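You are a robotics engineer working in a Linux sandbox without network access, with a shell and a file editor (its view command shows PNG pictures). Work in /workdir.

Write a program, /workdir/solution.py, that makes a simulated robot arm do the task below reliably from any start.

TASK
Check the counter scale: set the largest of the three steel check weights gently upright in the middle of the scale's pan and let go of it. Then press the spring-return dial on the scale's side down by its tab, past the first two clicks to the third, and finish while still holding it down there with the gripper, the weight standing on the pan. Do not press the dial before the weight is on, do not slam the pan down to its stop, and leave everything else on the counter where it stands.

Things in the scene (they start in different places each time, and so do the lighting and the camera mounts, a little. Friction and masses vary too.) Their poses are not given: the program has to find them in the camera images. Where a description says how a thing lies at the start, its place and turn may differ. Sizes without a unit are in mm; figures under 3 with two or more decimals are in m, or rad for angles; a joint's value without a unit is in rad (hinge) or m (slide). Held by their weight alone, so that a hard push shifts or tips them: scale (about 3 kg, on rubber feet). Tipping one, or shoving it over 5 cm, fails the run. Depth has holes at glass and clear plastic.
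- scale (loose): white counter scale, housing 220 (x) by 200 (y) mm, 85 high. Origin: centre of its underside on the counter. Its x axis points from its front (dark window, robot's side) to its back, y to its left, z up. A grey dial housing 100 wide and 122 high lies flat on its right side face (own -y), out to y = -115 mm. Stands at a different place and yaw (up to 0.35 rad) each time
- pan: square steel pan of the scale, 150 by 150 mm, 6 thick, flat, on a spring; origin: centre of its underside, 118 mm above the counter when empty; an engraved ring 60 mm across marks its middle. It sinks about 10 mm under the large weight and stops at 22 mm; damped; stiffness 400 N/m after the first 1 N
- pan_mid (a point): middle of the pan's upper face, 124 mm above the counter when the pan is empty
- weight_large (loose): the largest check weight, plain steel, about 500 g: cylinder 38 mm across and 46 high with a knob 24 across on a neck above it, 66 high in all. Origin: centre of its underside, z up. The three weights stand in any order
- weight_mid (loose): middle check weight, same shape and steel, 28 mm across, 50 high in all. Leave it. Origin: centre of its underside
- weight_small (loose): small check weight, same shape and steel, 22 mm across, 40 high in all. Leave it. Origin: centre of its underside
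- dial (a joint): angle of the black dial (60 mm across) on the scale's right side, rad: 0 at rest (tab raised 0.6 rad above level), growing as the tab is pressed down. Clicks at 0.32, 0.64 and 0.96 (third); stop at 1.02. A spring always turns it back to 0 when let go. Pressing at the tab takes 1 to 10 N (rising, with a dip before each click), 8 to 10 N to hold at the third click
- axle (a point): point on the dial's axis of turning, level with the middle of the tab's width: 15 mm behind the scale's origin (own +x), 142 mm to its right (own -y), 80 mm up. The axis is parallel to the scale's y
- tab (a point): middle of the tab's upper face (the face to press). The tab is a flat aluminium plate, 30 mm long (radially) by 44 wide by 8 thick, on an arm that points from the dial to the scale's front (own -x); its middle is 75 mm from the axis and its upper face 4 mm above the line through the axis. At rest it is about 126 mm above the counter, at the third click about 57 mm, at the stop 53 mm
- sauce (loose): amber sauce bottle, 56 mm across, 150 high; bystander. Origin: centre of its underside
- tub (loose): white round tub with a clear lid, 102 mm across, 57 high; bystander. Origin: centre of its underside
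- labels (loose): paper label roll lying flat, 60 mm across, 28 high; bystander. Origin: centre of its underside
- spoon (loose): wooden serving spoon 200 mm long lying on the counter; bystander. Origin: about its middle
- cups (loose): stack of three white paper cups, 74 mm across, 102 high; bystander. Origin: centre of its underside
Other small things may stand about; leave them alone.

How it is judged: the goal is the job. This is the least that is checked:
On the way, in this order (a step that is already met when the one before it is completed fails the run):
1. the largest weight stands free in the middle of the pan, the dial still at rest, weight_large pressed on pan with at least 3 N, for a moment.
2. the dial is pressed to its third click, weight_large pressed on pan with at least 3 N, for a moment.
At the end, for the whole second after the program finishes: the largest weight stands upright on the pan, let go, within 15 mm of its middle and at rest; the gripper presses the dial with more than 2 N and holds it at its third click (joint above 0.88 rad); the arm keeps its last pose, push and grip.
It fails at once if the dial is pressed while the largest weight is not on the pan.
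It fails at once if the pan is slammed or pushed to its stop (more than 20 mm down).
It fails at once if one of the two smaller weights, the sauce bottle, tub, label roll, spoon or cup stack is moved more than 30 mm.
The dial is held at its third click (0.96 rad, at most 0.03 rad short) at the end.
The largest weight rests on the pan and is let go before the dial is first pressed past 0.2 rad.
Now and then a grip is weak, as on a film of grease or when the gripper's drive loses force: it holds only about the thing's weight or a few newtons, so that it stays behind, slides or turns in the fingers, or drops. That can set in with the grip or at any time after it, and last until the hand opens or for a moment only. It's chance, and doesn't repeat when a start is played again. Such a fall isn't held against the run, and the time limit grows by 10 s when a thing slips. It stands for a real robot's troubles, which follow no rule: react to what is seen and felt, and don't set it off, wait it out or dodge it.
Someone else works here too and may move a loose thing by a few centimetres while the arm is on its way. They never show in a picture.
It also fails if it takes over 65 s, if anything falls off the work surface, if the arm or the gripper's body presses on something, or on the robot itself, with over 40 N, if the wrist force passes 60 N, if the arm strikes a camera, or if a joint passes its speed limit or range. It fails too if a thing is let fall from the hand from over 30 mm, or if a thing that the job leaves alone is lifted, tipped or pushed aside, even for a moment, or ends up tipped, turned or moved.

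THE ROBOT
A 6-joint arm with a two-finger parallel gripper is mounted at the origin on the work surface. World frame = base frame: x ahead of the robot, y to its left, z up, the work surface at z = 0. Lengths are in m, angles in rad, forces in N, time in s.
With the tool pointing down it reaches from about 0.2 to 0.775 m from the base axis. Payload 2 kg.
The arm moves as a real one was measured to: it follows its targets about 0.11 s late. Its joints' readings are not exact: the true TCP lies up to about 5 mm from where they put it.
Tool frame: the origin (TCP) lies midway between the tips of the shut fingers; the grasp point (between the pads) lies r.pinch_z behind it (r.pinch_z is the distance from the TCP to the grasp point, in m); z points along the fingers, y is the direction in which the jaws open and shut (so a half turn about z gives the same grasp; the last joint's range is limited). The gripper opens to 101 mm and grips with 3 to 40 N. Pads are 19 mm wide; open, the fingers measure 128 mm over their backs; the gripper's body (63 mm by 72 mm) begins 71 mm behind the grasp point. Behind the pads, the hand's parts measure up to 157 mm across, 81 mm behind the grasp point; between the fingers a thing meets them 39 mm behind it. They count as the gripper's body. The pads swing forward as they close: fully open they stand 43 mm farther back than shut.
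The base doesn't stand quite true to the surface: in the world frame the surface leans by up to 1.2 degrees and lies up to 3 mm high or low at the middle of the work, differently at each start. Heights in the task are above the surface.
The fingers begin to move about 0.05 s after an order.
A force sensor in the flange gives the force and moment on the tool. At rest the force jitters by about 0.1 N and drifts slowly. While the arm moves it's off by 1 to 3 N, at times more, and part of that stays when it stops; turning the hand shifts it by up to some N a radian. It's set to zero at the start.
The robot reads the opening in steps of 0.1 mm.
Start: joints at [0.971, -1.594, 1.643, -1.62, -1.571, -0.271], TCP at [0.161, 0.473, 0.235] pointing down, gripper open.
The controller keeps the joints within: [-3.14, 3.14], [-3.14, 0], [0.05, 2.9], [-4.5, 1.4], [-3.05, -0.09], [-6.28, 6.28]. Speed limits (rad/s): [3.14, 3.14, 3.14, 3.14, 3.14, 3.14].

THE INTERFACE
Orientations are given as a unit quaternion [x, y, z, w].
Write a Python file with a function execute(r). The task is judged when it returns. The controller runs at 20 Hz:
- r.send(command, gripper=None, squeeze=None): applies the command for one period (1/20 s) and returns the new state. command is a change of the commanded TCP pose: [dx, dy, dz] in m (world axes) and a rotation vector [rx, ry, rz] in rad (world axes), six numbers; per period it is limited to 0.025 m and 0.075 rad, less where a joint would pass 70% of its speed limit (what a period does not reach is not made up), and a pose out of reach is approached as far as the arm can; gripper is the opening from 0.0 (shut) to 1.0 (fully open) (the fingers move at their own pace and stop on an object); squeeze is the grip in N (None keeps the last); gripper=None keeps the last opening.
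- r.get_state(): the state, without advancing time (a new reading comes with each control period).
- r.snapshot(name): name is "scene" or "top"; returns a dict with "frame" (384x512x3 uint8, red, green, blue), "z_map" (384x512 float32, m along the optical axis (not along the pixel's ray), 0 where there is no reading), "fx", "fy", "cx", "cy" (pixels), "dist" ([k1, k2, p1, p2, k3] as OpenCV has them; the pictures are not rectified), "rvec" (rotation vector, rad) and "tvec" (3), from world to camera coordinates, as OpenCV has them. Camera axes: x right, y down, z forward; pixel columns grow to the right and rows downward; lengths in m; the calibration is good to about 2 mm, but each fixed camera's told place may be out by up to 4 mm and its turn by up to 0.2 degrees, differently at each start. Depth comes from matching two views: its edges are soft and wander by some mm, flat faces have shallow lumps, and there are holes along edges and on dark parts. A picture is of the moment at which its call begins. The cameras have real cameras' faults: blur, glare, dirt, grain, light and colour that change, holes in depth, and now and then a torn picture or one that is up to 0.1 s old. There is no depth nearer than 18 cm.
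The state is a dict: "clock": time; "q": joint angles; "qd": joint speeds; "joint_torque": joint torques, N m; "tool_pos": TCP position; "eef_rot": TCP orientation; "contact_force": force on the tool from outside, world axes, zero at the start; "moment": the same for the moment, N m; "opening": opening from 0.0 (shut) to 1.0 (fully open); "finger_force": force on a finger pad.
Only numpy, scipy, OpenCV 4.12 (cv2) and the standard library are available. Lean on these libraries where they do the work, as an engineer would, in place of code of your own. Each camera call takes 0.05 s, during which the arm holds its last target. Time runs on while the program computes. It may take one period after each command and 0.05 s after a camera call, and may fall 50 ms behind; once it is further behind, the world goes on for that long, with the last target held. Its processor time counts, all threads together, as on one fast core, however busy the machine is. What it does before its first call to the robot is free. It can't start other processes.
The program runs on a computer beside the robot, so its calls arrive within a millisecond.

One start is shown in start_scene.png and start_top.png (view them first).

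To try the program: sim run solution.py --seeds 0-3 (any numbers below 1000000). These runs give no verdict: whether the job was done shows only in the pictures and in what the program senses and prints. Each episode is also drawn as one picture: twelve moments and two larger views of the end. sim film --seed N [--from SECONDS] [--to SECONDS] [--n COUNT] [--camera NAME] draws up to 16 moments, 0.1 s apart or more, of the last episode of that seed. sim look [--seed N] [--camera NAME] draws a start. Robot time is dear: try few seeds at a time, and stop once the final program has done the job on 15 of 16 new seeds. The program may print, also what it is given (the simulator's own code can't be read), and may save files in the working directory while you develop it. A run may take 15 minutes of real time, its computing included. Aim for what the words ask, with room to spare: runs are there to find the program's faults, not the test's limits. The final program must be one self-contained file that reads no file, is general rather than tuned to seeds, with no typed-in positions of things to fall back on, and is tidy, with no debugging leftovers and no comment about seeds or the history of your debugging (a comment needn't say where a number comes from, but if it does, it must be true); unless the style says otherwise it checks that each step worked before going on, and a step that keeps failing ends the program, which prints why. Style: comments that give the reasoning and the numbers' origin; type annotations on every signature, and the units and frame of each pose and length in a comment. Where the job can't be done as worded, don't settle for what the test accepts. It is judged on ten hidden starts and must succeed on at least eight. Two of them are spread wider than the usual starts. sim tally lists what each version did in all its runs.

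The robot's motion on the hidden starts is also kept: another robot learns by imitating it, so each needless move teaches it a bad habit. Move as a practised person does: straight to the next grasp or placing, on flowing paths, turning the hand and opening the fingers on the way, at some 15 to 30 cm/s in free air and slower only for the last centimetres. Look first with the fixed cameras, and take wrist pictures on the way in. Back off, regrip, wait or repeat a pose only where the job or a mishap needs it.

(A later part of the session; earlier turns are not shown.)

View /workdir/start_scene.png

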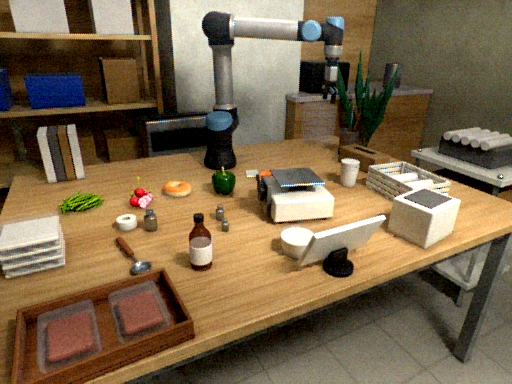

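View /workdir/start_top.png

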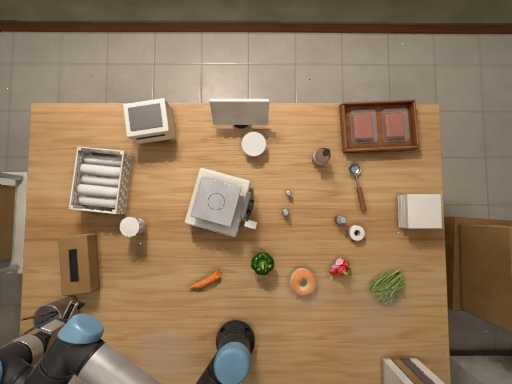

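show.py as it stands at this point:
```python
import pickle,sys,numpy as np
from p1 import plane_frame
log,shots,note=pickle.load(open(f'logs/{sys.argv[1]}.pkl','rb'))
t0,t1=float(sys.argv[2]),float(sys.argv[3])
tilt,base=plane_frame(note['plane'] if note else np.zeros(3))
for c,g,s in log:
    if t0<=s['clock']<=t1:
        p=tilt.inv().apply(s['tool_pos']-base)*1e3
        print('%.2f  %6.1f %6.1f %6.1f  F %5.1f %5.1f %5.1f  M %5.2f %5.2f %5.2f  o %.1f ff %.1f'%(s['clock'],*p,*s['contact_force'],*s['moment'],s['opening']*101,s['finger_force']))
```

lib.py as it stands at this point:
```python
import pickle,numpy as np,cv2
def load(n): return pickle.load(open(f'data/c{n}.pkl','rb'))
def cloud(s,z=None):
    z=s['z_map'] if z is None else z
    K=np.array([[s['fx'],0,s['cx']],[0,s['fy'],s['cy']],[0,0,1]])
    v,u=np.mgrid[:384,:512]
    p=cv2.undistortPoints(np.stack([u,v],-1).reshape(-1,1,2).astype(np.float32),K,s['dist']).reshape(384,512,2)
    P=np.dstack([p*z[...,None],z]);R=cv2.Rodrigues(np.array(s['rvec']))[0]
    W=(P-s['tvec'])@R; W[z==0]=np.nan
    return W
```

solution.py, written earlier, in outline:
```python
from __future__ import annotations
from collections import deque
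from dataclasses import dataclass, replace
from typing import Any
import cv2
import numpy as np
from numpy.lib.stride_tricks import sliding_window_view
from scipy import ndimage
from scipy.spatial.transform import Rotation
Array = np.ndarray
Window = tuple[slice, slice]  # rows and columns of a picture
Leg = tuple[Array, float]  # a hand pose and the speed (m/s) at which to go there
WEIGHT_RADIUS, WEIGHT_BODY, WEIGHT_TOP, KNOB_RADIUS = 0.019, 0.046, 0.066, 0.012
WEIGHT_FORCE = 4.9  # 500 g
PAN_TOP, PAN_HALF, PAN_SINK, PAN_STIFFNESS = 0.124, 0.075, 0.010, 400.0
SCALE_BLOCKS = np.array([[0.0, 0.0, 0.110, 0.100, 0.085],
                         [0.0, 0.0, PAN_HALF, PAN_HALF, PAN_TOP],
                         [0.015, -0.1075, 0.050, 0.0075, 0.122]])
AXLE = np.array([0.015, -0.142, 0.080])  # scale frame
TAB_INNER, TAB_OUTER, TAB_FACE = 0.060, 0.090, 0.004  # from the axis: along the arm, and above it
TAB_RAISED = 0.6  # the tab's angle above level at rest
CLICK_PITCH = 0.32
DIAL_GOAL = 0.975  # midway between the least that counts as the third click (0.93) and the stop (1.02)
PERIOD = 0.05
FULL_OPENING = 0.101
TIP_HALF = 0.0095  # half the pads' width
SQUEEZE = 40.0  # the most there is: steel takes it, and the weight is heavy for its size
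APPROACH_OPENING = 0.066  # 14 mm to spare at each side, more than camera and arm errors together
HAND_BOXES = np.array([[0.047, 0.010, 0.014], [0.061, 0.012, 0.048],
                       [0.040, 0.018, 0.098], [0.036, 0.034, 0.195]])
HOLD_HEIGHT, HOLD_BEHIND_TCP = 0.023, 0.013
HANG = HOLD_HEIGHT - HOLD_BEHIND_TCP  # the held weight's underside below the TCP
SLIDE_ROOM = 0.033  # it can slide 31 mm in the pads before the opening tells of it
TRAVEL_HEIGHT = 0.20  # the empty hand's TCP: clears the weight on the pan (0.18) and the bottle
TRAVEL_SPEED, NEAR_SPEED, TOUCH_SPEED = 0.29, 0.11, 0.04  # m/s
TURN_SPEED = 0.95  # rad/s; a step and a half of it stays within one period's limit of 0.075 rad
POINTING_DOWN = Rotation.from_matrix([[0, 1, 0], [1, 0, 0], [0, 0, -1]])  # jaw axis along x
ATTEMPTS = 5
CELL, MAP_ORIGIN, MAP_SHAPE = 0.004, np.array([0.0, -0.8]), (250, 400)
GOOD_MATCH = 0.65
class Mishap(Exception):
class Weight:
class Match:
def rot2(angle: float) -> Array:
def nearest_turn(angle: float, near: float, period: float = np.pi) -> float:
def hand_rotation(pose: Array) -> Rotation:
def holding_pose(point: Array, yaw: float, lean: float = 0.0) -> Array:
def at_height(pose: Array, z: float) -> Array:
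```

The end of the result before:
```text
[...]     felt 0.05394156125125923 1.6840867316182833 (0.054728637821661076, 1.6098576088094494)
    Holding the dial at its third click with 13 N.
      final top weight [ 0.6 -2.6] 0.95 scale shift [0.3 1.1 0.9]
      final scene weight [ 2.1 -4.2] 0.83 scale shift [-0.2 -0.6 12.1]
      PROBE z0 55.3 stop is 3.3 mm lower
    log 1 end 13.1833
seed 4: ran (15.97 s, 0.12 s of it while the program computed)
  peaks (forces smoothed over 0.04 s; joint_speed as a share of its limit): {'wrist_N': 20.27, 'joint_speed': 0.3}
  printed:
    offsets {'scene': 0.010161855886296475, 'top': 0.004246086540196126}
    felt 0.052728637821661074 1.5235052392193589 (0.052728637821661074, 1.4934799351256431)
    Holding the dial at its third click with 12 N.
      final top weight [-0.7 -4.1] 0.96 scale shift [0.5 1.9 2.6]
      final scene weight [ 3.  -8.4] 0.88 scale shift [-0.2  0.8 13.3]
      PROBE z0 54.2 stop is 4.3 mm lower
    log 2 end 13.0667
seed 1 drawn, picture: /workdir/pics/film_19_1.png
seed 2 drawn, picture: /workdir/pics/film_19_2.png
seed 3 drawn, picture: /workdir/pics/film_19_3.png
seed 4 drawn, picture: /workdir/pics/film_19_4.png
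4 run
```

```bash
cd /workdir; python3 show.py 1 2.3 8; ls -la logs; sim film --seed 2 --from 2.6 --to 4.8 --n 12 --camera top
```

```text
2.33   347.1   47.9  219.9  F   0.7   0.6  -0.8  M -0.00  0.04 -0.01  o 94.7 ff 0.0
2.38   352.7   34.5  219.2  F  -0.5  -0.1   0.9  M -0.03  0.02 -0.01  o 90.3 ff 0.0
2.43   358.3   21.2  218.5  F   0.3  -1.5   1.1  M -0.02  0.03 -0.01  o 84.9 ff 0.0
2.48   364.0    7.8  217.8  F  -0.5  -2.1  -1.6  M -0.02  0.03 -0.02  o 78.8 ff 0.0
2.53   369.6   -5.5  217.1  F  -0.4  -1.3   0.1  M -0.01  0.03 -0.01  o 71.9 ff 0.0
2.58   375.3  -19.0  216.4  F   0.3   0.1  -2.9  M  0.19  0.13 -0.00  o 66.4 ff 0.0
2.68   386.4  -45.6  214.8  F  -0.1  -0.1  -2.3  M  0.15  0.13 -0.01  o 66.0 ff 0.0
2.73   391.5  -57.6  214.2  F   1.0   0.5  -0.2  M  0.10  0.08  0.01  o 66.0 ff 0.0
2.78   397.6  -71.7  213.6  F  -0.3  -1.6  -0.8  M  0.17  0.11 -0.00  o 66.0 ff 0.0
2.88   408.8  -98.9  211.9  F  -0.5  -1.1  -1.3  M  0.13  0.12 -0.01  o 66.0 ff 0.0
2.93   414.0 -111.0  211.4  F  -0.4  -0.4  -1.4  M  0.10  0.07 -0.01  o 66.0 ff 0.0
2.98   420.0 -125.1  210.7  F  -0.1  -0.3  -1.2  M  0.17  0.11 -0.01  o 66.0 ff 0.0
3.08   431.3 -152.3  209.0  F  -2.4  -0.3  -2.1  M  0.15  0.12 -0.00  o 66.0 ff 0.0
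3.13   436.5 -164.3  208.3  F  -0.9  -0.6  -0.9  M  0.08  0.09 -0.02  o 66.0 ff 0.0
3.18   442.6 -178.5  207.4  F  -1.3   0.4  -1.3  M  0.17  0.11 -0.01  o 66.0 ff 0.0
3.28   453.7 -205.5  204.0  F   1.5  -0.4  -0.6  M  0.14  0.10 -0.01  o 66.0 ff 0.0
3.33   458.8 -217.2  201.9  F   1.3  -2.4  -0.6  M  0.07  0.05 -0.02  o 66.0 ff 0.0
3.38   464.4 -230.3  199.0  F  -1.2  -2.0  -1.0  M  0.03  0.06 -0.01  o 66.0 ff 0.0
3.48   473.1 -252.4  192.8  F   0.6  -0.8  -0.5  M -0.02  0.04 -0.02  o 66.0 ff 0.0
3.53   476.3 -260.4  190.8  F  -0.3  -0.6  -0.4  M -0.03  0.02 -0.01  o 66.0 ff 0.0
3.58   479.5 -268.5  188.2  F  -1.1  -1.2   0.6  M -0.02  0.04 -0.02  o 66.0 ff 0.0
3.68   483.9 -280.8  177.5  F   0.8  -1.4   1.4  M -0.01  0.08 -0.02  o 66.0 ff 0.0
3.73   485.8 -285.3  169.7  F   0.8  -1.4   2.9  M -0.07 -0.02 -0.00  o 66.0 ff 0.0
3.78   487.2 -289.0  157.9  F   1.5  -2.2   2.0  M -0.07  0.01 -0.02  o 66.0 ff 0.0
3.88   488.0 -292.7  132.8  F  -0.1  -0.5  -0.3  M  0.03  0.09 -0.01  o 66.0 ff 0.0
3.93   488.8 -294.0  123.2  F   1.3  -1.2   0.9  M -0.07 -0.02 -0.01  o 66.0 ff 0.0
3.98   489.0 -294.7  112.3  F   0.4  -2.7   0.5  M -0.02  0.05 -0.01  o 66.0 ff 0.0
4.08   488.9 -295.0   93.0  F  -0.9  -0.5   0.1  M  0.05  0.10 -0.00  o 66.0 ff 0.0
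4.13   489.3 -295.4   85.6  F   1.1  -1.5  -0.7  M -0.03  0.01 -0.01  o 66.0 ff 0.0
4.18   489.3 -295.6   77.2  F   1.2  -0.8  -2.1  M -0.00  0.05 -0.01  o 66.0 ff 0.0
4.28   489.0 -295.3   63.0  F   0.1  -1.1  -0.4  M  0.02  0.08  0.00  o 66.0 ff 0.0
4.33   489.3 -295.6   57.8  F  -0.6  -3.3  -0.9  M -0.03  0.01 -0.02  o 66.0 ff 0.0
4.38   489.3 -295.6   51.9  F  -0.7  -2.1  -0.6  M -0.01  0.05 -0.01  o 66.0 ff 0.0
4.43   489.3 -295.6   46.0  F  -0.1  -1.3   0.0  M -0.01  0.03 -0.01  o 66.0 ff 0.0
4.48   489.3 -295.6   40.5  F   0.4  -0.5   0.3  M -0.00  0.02 -0.01  o 66.0 ff 0.0
4.53   489.3 -295.6   34.9  F  -0.5  -1.1  -1.6  M -0.03  0.05 -0.02  o 66.0 ff 0.0
4.58   489.3 -295.6   29.5  F   0.5  -1.2   0.4  M -0.02  0.03 -0.01  o 66.0 ff 0.0
4.63   489.2 -295.6   24.2  F  -0.4   0.1  -0.8  M  0.00  0.03 -0.00  o 66.0 ff 0.0
4.68   489.2 -295.5   19.5  F   0.2  -1.6  -1.2  M -0.02  0.05 -0.01  o 66.0 ff 0.0
4.73   489.2 -295.5   15.6  F   0.4  -0.6  -1.4  M -0.01  0.05 -0.01  o 66.0 ff 0.0
4.78   489.2 -295.5   12.9  F   0.1  -1.7  -1.0  M -0.02  0.03 -0.01  o 66.0 ff 0.0
4.83   489.1 -295.5   11.3  F  -0.0   0.3  -0.8  M  0.02  0.04  0.00  o 66.0 ff 0.0
4.88   489.1 -295.5   10.4  F   0.0  -0.6  -0.4  M -0.00  0.04 -0.01  o 66.0 ff 0.0
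4.93   489.2 -295.5   10.1  F   0.1  -0.9  -1.0  M -0.02  0.03 -0.01  o 61.0 ff 0.0
4.98   489.2 -295.5   10.0  F  -0.3  -0.8  -1.2  M -0.00  0.03 -0.00  o 54.6 ff 0.0
5.03   489.2 -295.6   10.0  F   0.1  -0.9  -1.1  M -0.01  0.02 -0.00  o 48.2 ff 0.0
5.08   489.2 -295.6   10.0  F  -3.6   2.3   6.1  M  1.44  1.38  0.03  o 42.0 ff 3.2
5.13   489.3 -295.6   10.2  F  -4.0   2.0  13.0  M  1.15  1.39  0.02  o 36.9 ff 35.6
5.18   489.4 -295.7   10.4  F  -0.7  -0.0   4.5  M  0.36  0.36  0.02  o 36.8 ff 36.4
5.23   489.4 -295.7   10.4  F  -0.4  -0.2   3.6  M  0.30  0.28  0.02  o 36.8 ff 36.4
5.28   489.4 -295.6   10.5  F   1.6  -1.8  -3.4  M -0.25 -0.29 -0.02  o 36.8 ff 37.2
5.33   489.0 -295.4   11.1  F   0.6  -0.7  -7.5  M  0.03  0.11 -0.00  o 36.8 ff 38.1
5.38   488.7 -295.1   13.5  F   1.2  -1.7  -7.8  M  0.00  0.07 -0.01  o 36.8 ff 38.1
5.43   488.6 -295.0   18.5  F   0.9  -0.7  -7.6  M  0.01  0.05  0.01  o 36.8 ff 38.1
5.48   488.6 -295.0   26.4  F   0.1  -1.3  -7.9  M  0.00  0.07 -0.01  o 36.8 ff 38.1
5.53   488.7 -295.1   36.8  F   0.2  -0.6  -7.5  M -0.00  0.06 -0.01  o 36.8 ff 38.1
5.58   488.9 -295.2   48.7  F   0.9  -1.3  -7.3  M -0.01  0.05 -0.01  o 36.8 ff 38.1
5.63   489.0 -295.4   61.3  F   0.6  -1.5  -6.3  M -0.02  0.05 -0.01  o 36.8 ff 38.1
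5.68   489.1 -295.4   74.2  F  -0.4  -1.2  -5.7  M -0.03  0.05 -0.02  o 36.8 ff 38.2
5.73   489.2 -295.5   87.2  F  -0.3  -1.2  -4.6  M -0.01  0.04 -0.01  o 36.8 ff 38.2
5.78   489.2 -295.5  100.2  F   0.8  -2.1  -6.7  M -0.02  0.06 -0.00  o 36.8 ff 38.2
5.83   489.3 -295.4  113.2  F   0.1  -1.8  -6.8  M -0.07  0.09 -0.01  o 36.8 ff 38.2
5.88   489.5 -294.9  126.1  F  -1.4   0.2  -6.5  M -0.15  0.12 -0.02  o 36.8 ff 38.2
5.93   490.0 -293.6  138.5  F   0.3  -1.3  -4.6  M -0.26  0.14 -0.03  o 36.8 ff 38.2
5.98   491.1 -290.6  149.9  F  -0.8  -2.1  -4.3  M -0.33  0.17 -0.02  o 36.8 ff 38.2
6.03   492.9 -285.4  159.4  F  -1.0  -3.2  -4.5  M -0.36  0.19 -0.01  o 36.8 ff 38.2
6.08   495.7 -277.8  166.6  F  -0.2  -2.9  -5.8  M -0.31  0.16 -0.02  o 36.8 ff 38.2
6.13   499.0 -268.1  171.2  F   0.1  -3.4  -4.9  M -0.21  0.13 -0.01  o 36.8 ff 38.2
6.18   502.8 -257.0  173.7  F   1.1  -3.1  -5.1  M -0.12  0.09 -0.02  o 36.8 ff 38.2
6.23   506.9 -245.1  174.9  F  -1.5  -1.9  -4.5  M -0.06  0.07 -0.02  o 36.8 ff 38.2
6.28   511.0 -233.0  175.3  F   0.3  -1.0  -5.4  M -0.03  0.06 -0.02  o 36.8 ff 38.2
6.33   515.3 -220.7  175.5  F  -0.5  -1.1  -7.4  M -0.02  0.05 -0.01  o 36.8 ff 38.2
6.38   519.5 -208.4  175.5  F   1.1  -0.8  -6.4  M -0.01  0.04 -0.02  o 36.8 ff 38.2
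6.43   523.7 -196.2  175.5  F   0.6  -1.8  -6.8  M -0.01  0.06 -0.01  o 36.8 ff 38.2
6.48   528.0 -183.9  175.5  F   0.2  -1.6  -5.4  M -0.01  0.07 -0.02  o 36.8 ff 38.2
6.53   532.3 -171.6  175.5  F  -1.1  -0.9  -5.3  M  0.01  0.05 -0.00  o 36.8 ff 38.2
6.58   536.5 -159.3  175.5  F  -0.2  -0.6  -5.1  M -0.01  0.06 -0.01  o 36.8 ff 38.2
6.63   540.8 -147.1  175.5  F   1.3   0.4  -5.8  M -0.00  0.05 -0.01  o 36.8 ff 38.2
6.68   545.1 -134.6  175.5  F  -1.4  -1.9  -6.3  M -0.39  0.21 -0.02  o 36.8 ff 38.2
6.78   553.6 -110.0  175.5  F   0.5  -2.3  -6.8  M -0.26  0.19 -0.01  o 36.8 ff 38.2
6.83   557.4  -99.2  175.4  F  -1.2  -2.2  -6.8  M -0.25  0.13 -0.02  o 36.8 ff 38.2
6.88   561.9  -86.4  175.5  F   0.4  -1.0  -7.3  M  0.04  0.04 -0.00  o 36.8 ff 38.2
6.93   566.3  -73.8  175.5  F   1.0  -1.6  -6.1  M  0.03  0.05 -0.01  o 36.8 ff 38.2
6.98   570.7  -61.1  175.5  F   0.8  -2.6  -6.2  M -0.36  0.19 -0.03  o 36.8 ff 38.2
7.08   579.2  -36.4  175.5  F   0.6  -2.8  -5.7  M -0.26  0.17 -0.02  o 36.8 ff 38.2
7.13   583.0  -25.6  175.5  F   1.6  -2.0  -9.0  M -0.26  0.15 -0.02  o 36.8 ff 38.2
7.18   587.5  -12.8  175.5  F   0.1  -0.9  -6.0  M  0.03  0.05 -0.01  o 36.8 ff 38.2
7.23   591.9   -0.2  175.5  F   1.4  -2.5  -6.6  M  0.03  0.03 -0.03  o 36.8 ff 38.2
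7.28   596.2   12.2  175.3  F   0.6  -3.1  -6.0  M -0.18  0.14 -0.03  o 36.8 ff 38.2
7.38   603.8   34.5  174.2  F  -0.2  -1.2  -5.7  M  0.07  0.09 -0.01  o 36.8 ff 38.2
7.43   606.6   42.3  173.1  F   0.8  -1.2  -6.2  M  0.07  0.02 -0.01  o 36.8 ff 38.2
7.48   609.1   49.6  171.0  F   1.2   0.4  -5.8  M  0.30 -0.05 -0.01  o 36.8 ff 38.2
7.53   611.0   55.1  168.2  F   2.6  -0.6  -5.5  M  0.25 -0.05 -0.01  o 36.8 ff 38.2
7.58   612.1   58.6  165.0  F   0.8  -1.2  -5.8  M  0.18 -0.01 -0.01  o 36.8 ff 38.2
7.63   612.8   60.8  161.7  F   0.8  -0.2  -6.1  M  0.14  0.01 -0.01  o 36.8 ff 38.2
7.68   613.2   61.9  158.5  F  -0.1  -0.5  -5.5  M  0.09  0.01  0.01  o 36.8 ff 38.2
7.73   613.4   62.5  155.5  F   0.6  -1.8  -5.7  M  0.03  0.04 -0.01  o 36.8 ff 38.2
7.78   613.4   62.7  152.6  F  -0.2  -1.5  -6.2  M  0.01  0.05  0.00  o 36.8 ff 38.2
7.83   613.5   62.8  150.0  F   1.1  -1.7  -5.9  M  0.00  0.04 -0.01  o 36.8 ff 38.2
7.88   613.5   62.8  147.6  F   0.7  -1.4  -5.4  M -0.01  0.05 -0.01  o 36.8 ff 38.2
7.93   613.5   62.8  145.3  F   0.2  -0.9  -4.9  M -0.01  0.04 -0.00  o 36.8 ff 38.2
7.98   613.5   62.8  143.2  F  -0.2  -0.9  -5.7  M -0.01  0.06 -0.01  o 36.8 ff 38.2
total 223548
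drwxr-xr-x 2 agent agent     4096 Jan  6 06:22 .
drwxr-xr-x 5 agent agent     4096 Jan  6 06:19 ..
-rw-r--r-- 1 agent agent 41491148 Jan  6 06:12 0.pkl
-rw-r--r-- 1 agent agent 37339773 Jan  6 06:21 1.pkl
-rw-r--r-- 1 agent agent 37340969 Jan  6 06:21 2.pkl
-rw-r--r-- 1 agent agent 45613347 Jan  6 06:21 3.pkl
-rw-r--r-- 1 agent agent 67108864 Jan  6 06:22 4.pkl
picture: /workdir/pics/part_0_2.png
```

View /workdir/pics/part_0_2.png

```bash
cd /workdir; sim film --seed 2 --from 2.8 --to 5.2 --n 9 --camera scene
```

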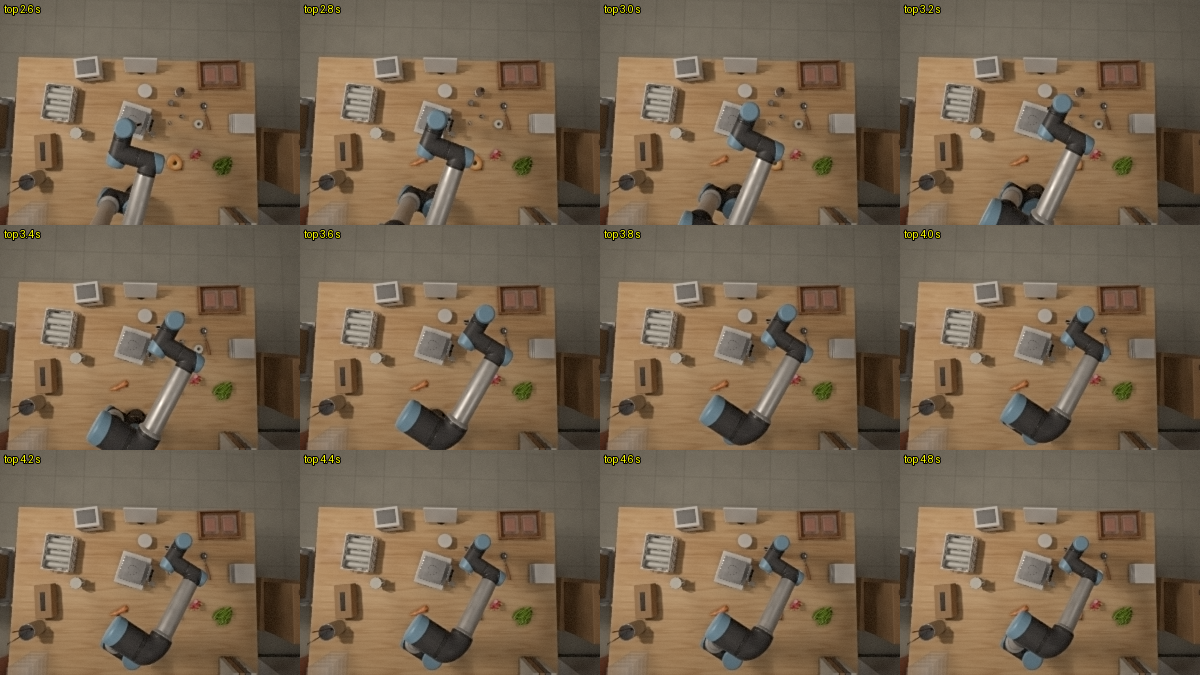

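```text
picture: /workdir/pics/part_1_2.png
```

```bash
cd /workdir; cat > t2.py <<'E'
from lib import load
from solution import *
np.set_printoptions(precision=1,suppress=True,linewidth=200)
class R:
    def __init__(s,d): s.d=d;s.k=0
    def snapshot(s,n): s.k+=1;return s.d[n][s.k%3]
    def get_state(s): return s.d['state']
if __name__=='__main__':
  ims=[]
  for n in range(12):
    d=load(n);j=Job(R(d));w=j.weight
    out=[]
    for k in range(3):
        j.scene.depth=merge_depth([d['scene'][k]]);m=match_weight(j.scene,w,.03);out.append((((m.weight.xy-w.xy)*1e3).round().tolist(),round(m.score,2)))
    sm=cv2.GaussianBlur(j.ground.heights,(0,0),1.5);pk=j.ground.cells[(sm==ndimage.maximum_filter(sm,9))&(sm>.02)&(sm<.05)]
    pk=[p for p in pk if .03<np.linalg.norm(p-w.xy)<.3]
    print(n,j.scene.weight_bias*1e3,out,sorted([round(match_weight(j.scene,Weight(p),.01).score,2) for p in pk])[-2:])
    u,v=j.scene.project(np.r_[w.xy,.03])[0].astype(int)
    h=j.scene.points()[v-25:v+25,u-25:u+25,2];im=cv2.applyColorMap(np.clip(np.nan_to_num(h)/.1*255,0,255).astype(np.uint8),cv2.COLORMAP_TURBO);im[np.isnan(h)]=255
    ims.append(cv2.resize(np.vstack([d['scene'][2]['frame'][v-25:v+25,u-25:u+25,::-1],im]),None,fx=5,fy=5,interpolation=0))
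  cv2.imwrite('pics/a.png',np.vstack([np.hstack(ims[:6]),np.hstack(ims[6:])]))
E
python3 t2.py
```

View /workdir/pics/a.png

```text
0 [3.8 2.2] [([-0.0, 1.0], 0.81), ([2.0, -1.0], 0.84), ([2.0, -1.0], 0.83)] [0.3, 0.44]
1 [6.6 0.5] [([1.0, -1.0], 0.85), ([0.0, 0.0], 0.89), ([4.0, -2.0], 0.85)] [0.37, 0.4]
2 [0. 0.] [([4.0, 1.0], 0.35), ([0.0, 4.0], 0.42), ([4.0, 2.0], 0.4)] [0.42, 0.47]
3 [ 5.9 -1.2] [([1.0, -0.0], 0.89), ([0.0, -0.0], 0.9), ([1.0, -2.0], 0.87)] [0.29, 0.34]
4 [ 4.7 -1.9] [([2.0, -0.0], 0.86), ([-0.0, 0.0], 0.84), ([0.0, -0.0], 0.9)] [0.36, 0.5]
5 [ 4.6 -2.2] [([1.0, -0.0], 0.87), ([0.0, -0.0], 0.85), ([3.0, -0.0], 0.76)] [0.35, 0.43]
6 [6.8 1.6] [([2.0, 0.0], 0.83), ([1.0, -1.0], 0.85), ([2.0, -0.0], 0.83)] [0.37, 0.42]
7 [-0.2  1.3] [([-0.0, -0.0], 0.87), ([4.0, -1.0], 0.82), ([3.0, -1.0], 0.79)] [0.31, 0.34]
8 [ 3.  -0.8] [([-3.0, 2.0], 0.49), ([-1.0, -0.0], 0.73), ([3.0, -0.0], 0.73)] [0.46, 0.5]
9 [ 3.9 -1.4] [([-1.0, 1.0], 0.88), ([1.0, -1.0], 0.89), ([2.0, -1.0], 0.85)] [0.18, 0.28]
10 [4.5 1.6] [([2.0, -1.0], 0.55), ([1.0, 1.0], 0.84), ([-0.0, -0.0], 0.86)] [0.3, 0.41]
11 [-0.6  3.3] [([2.0, -1.0], 0.85), ([3.0, 0.0], 0.81), ([-1.0, 0.0], 0.85)] [0.38, 0.44]
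```

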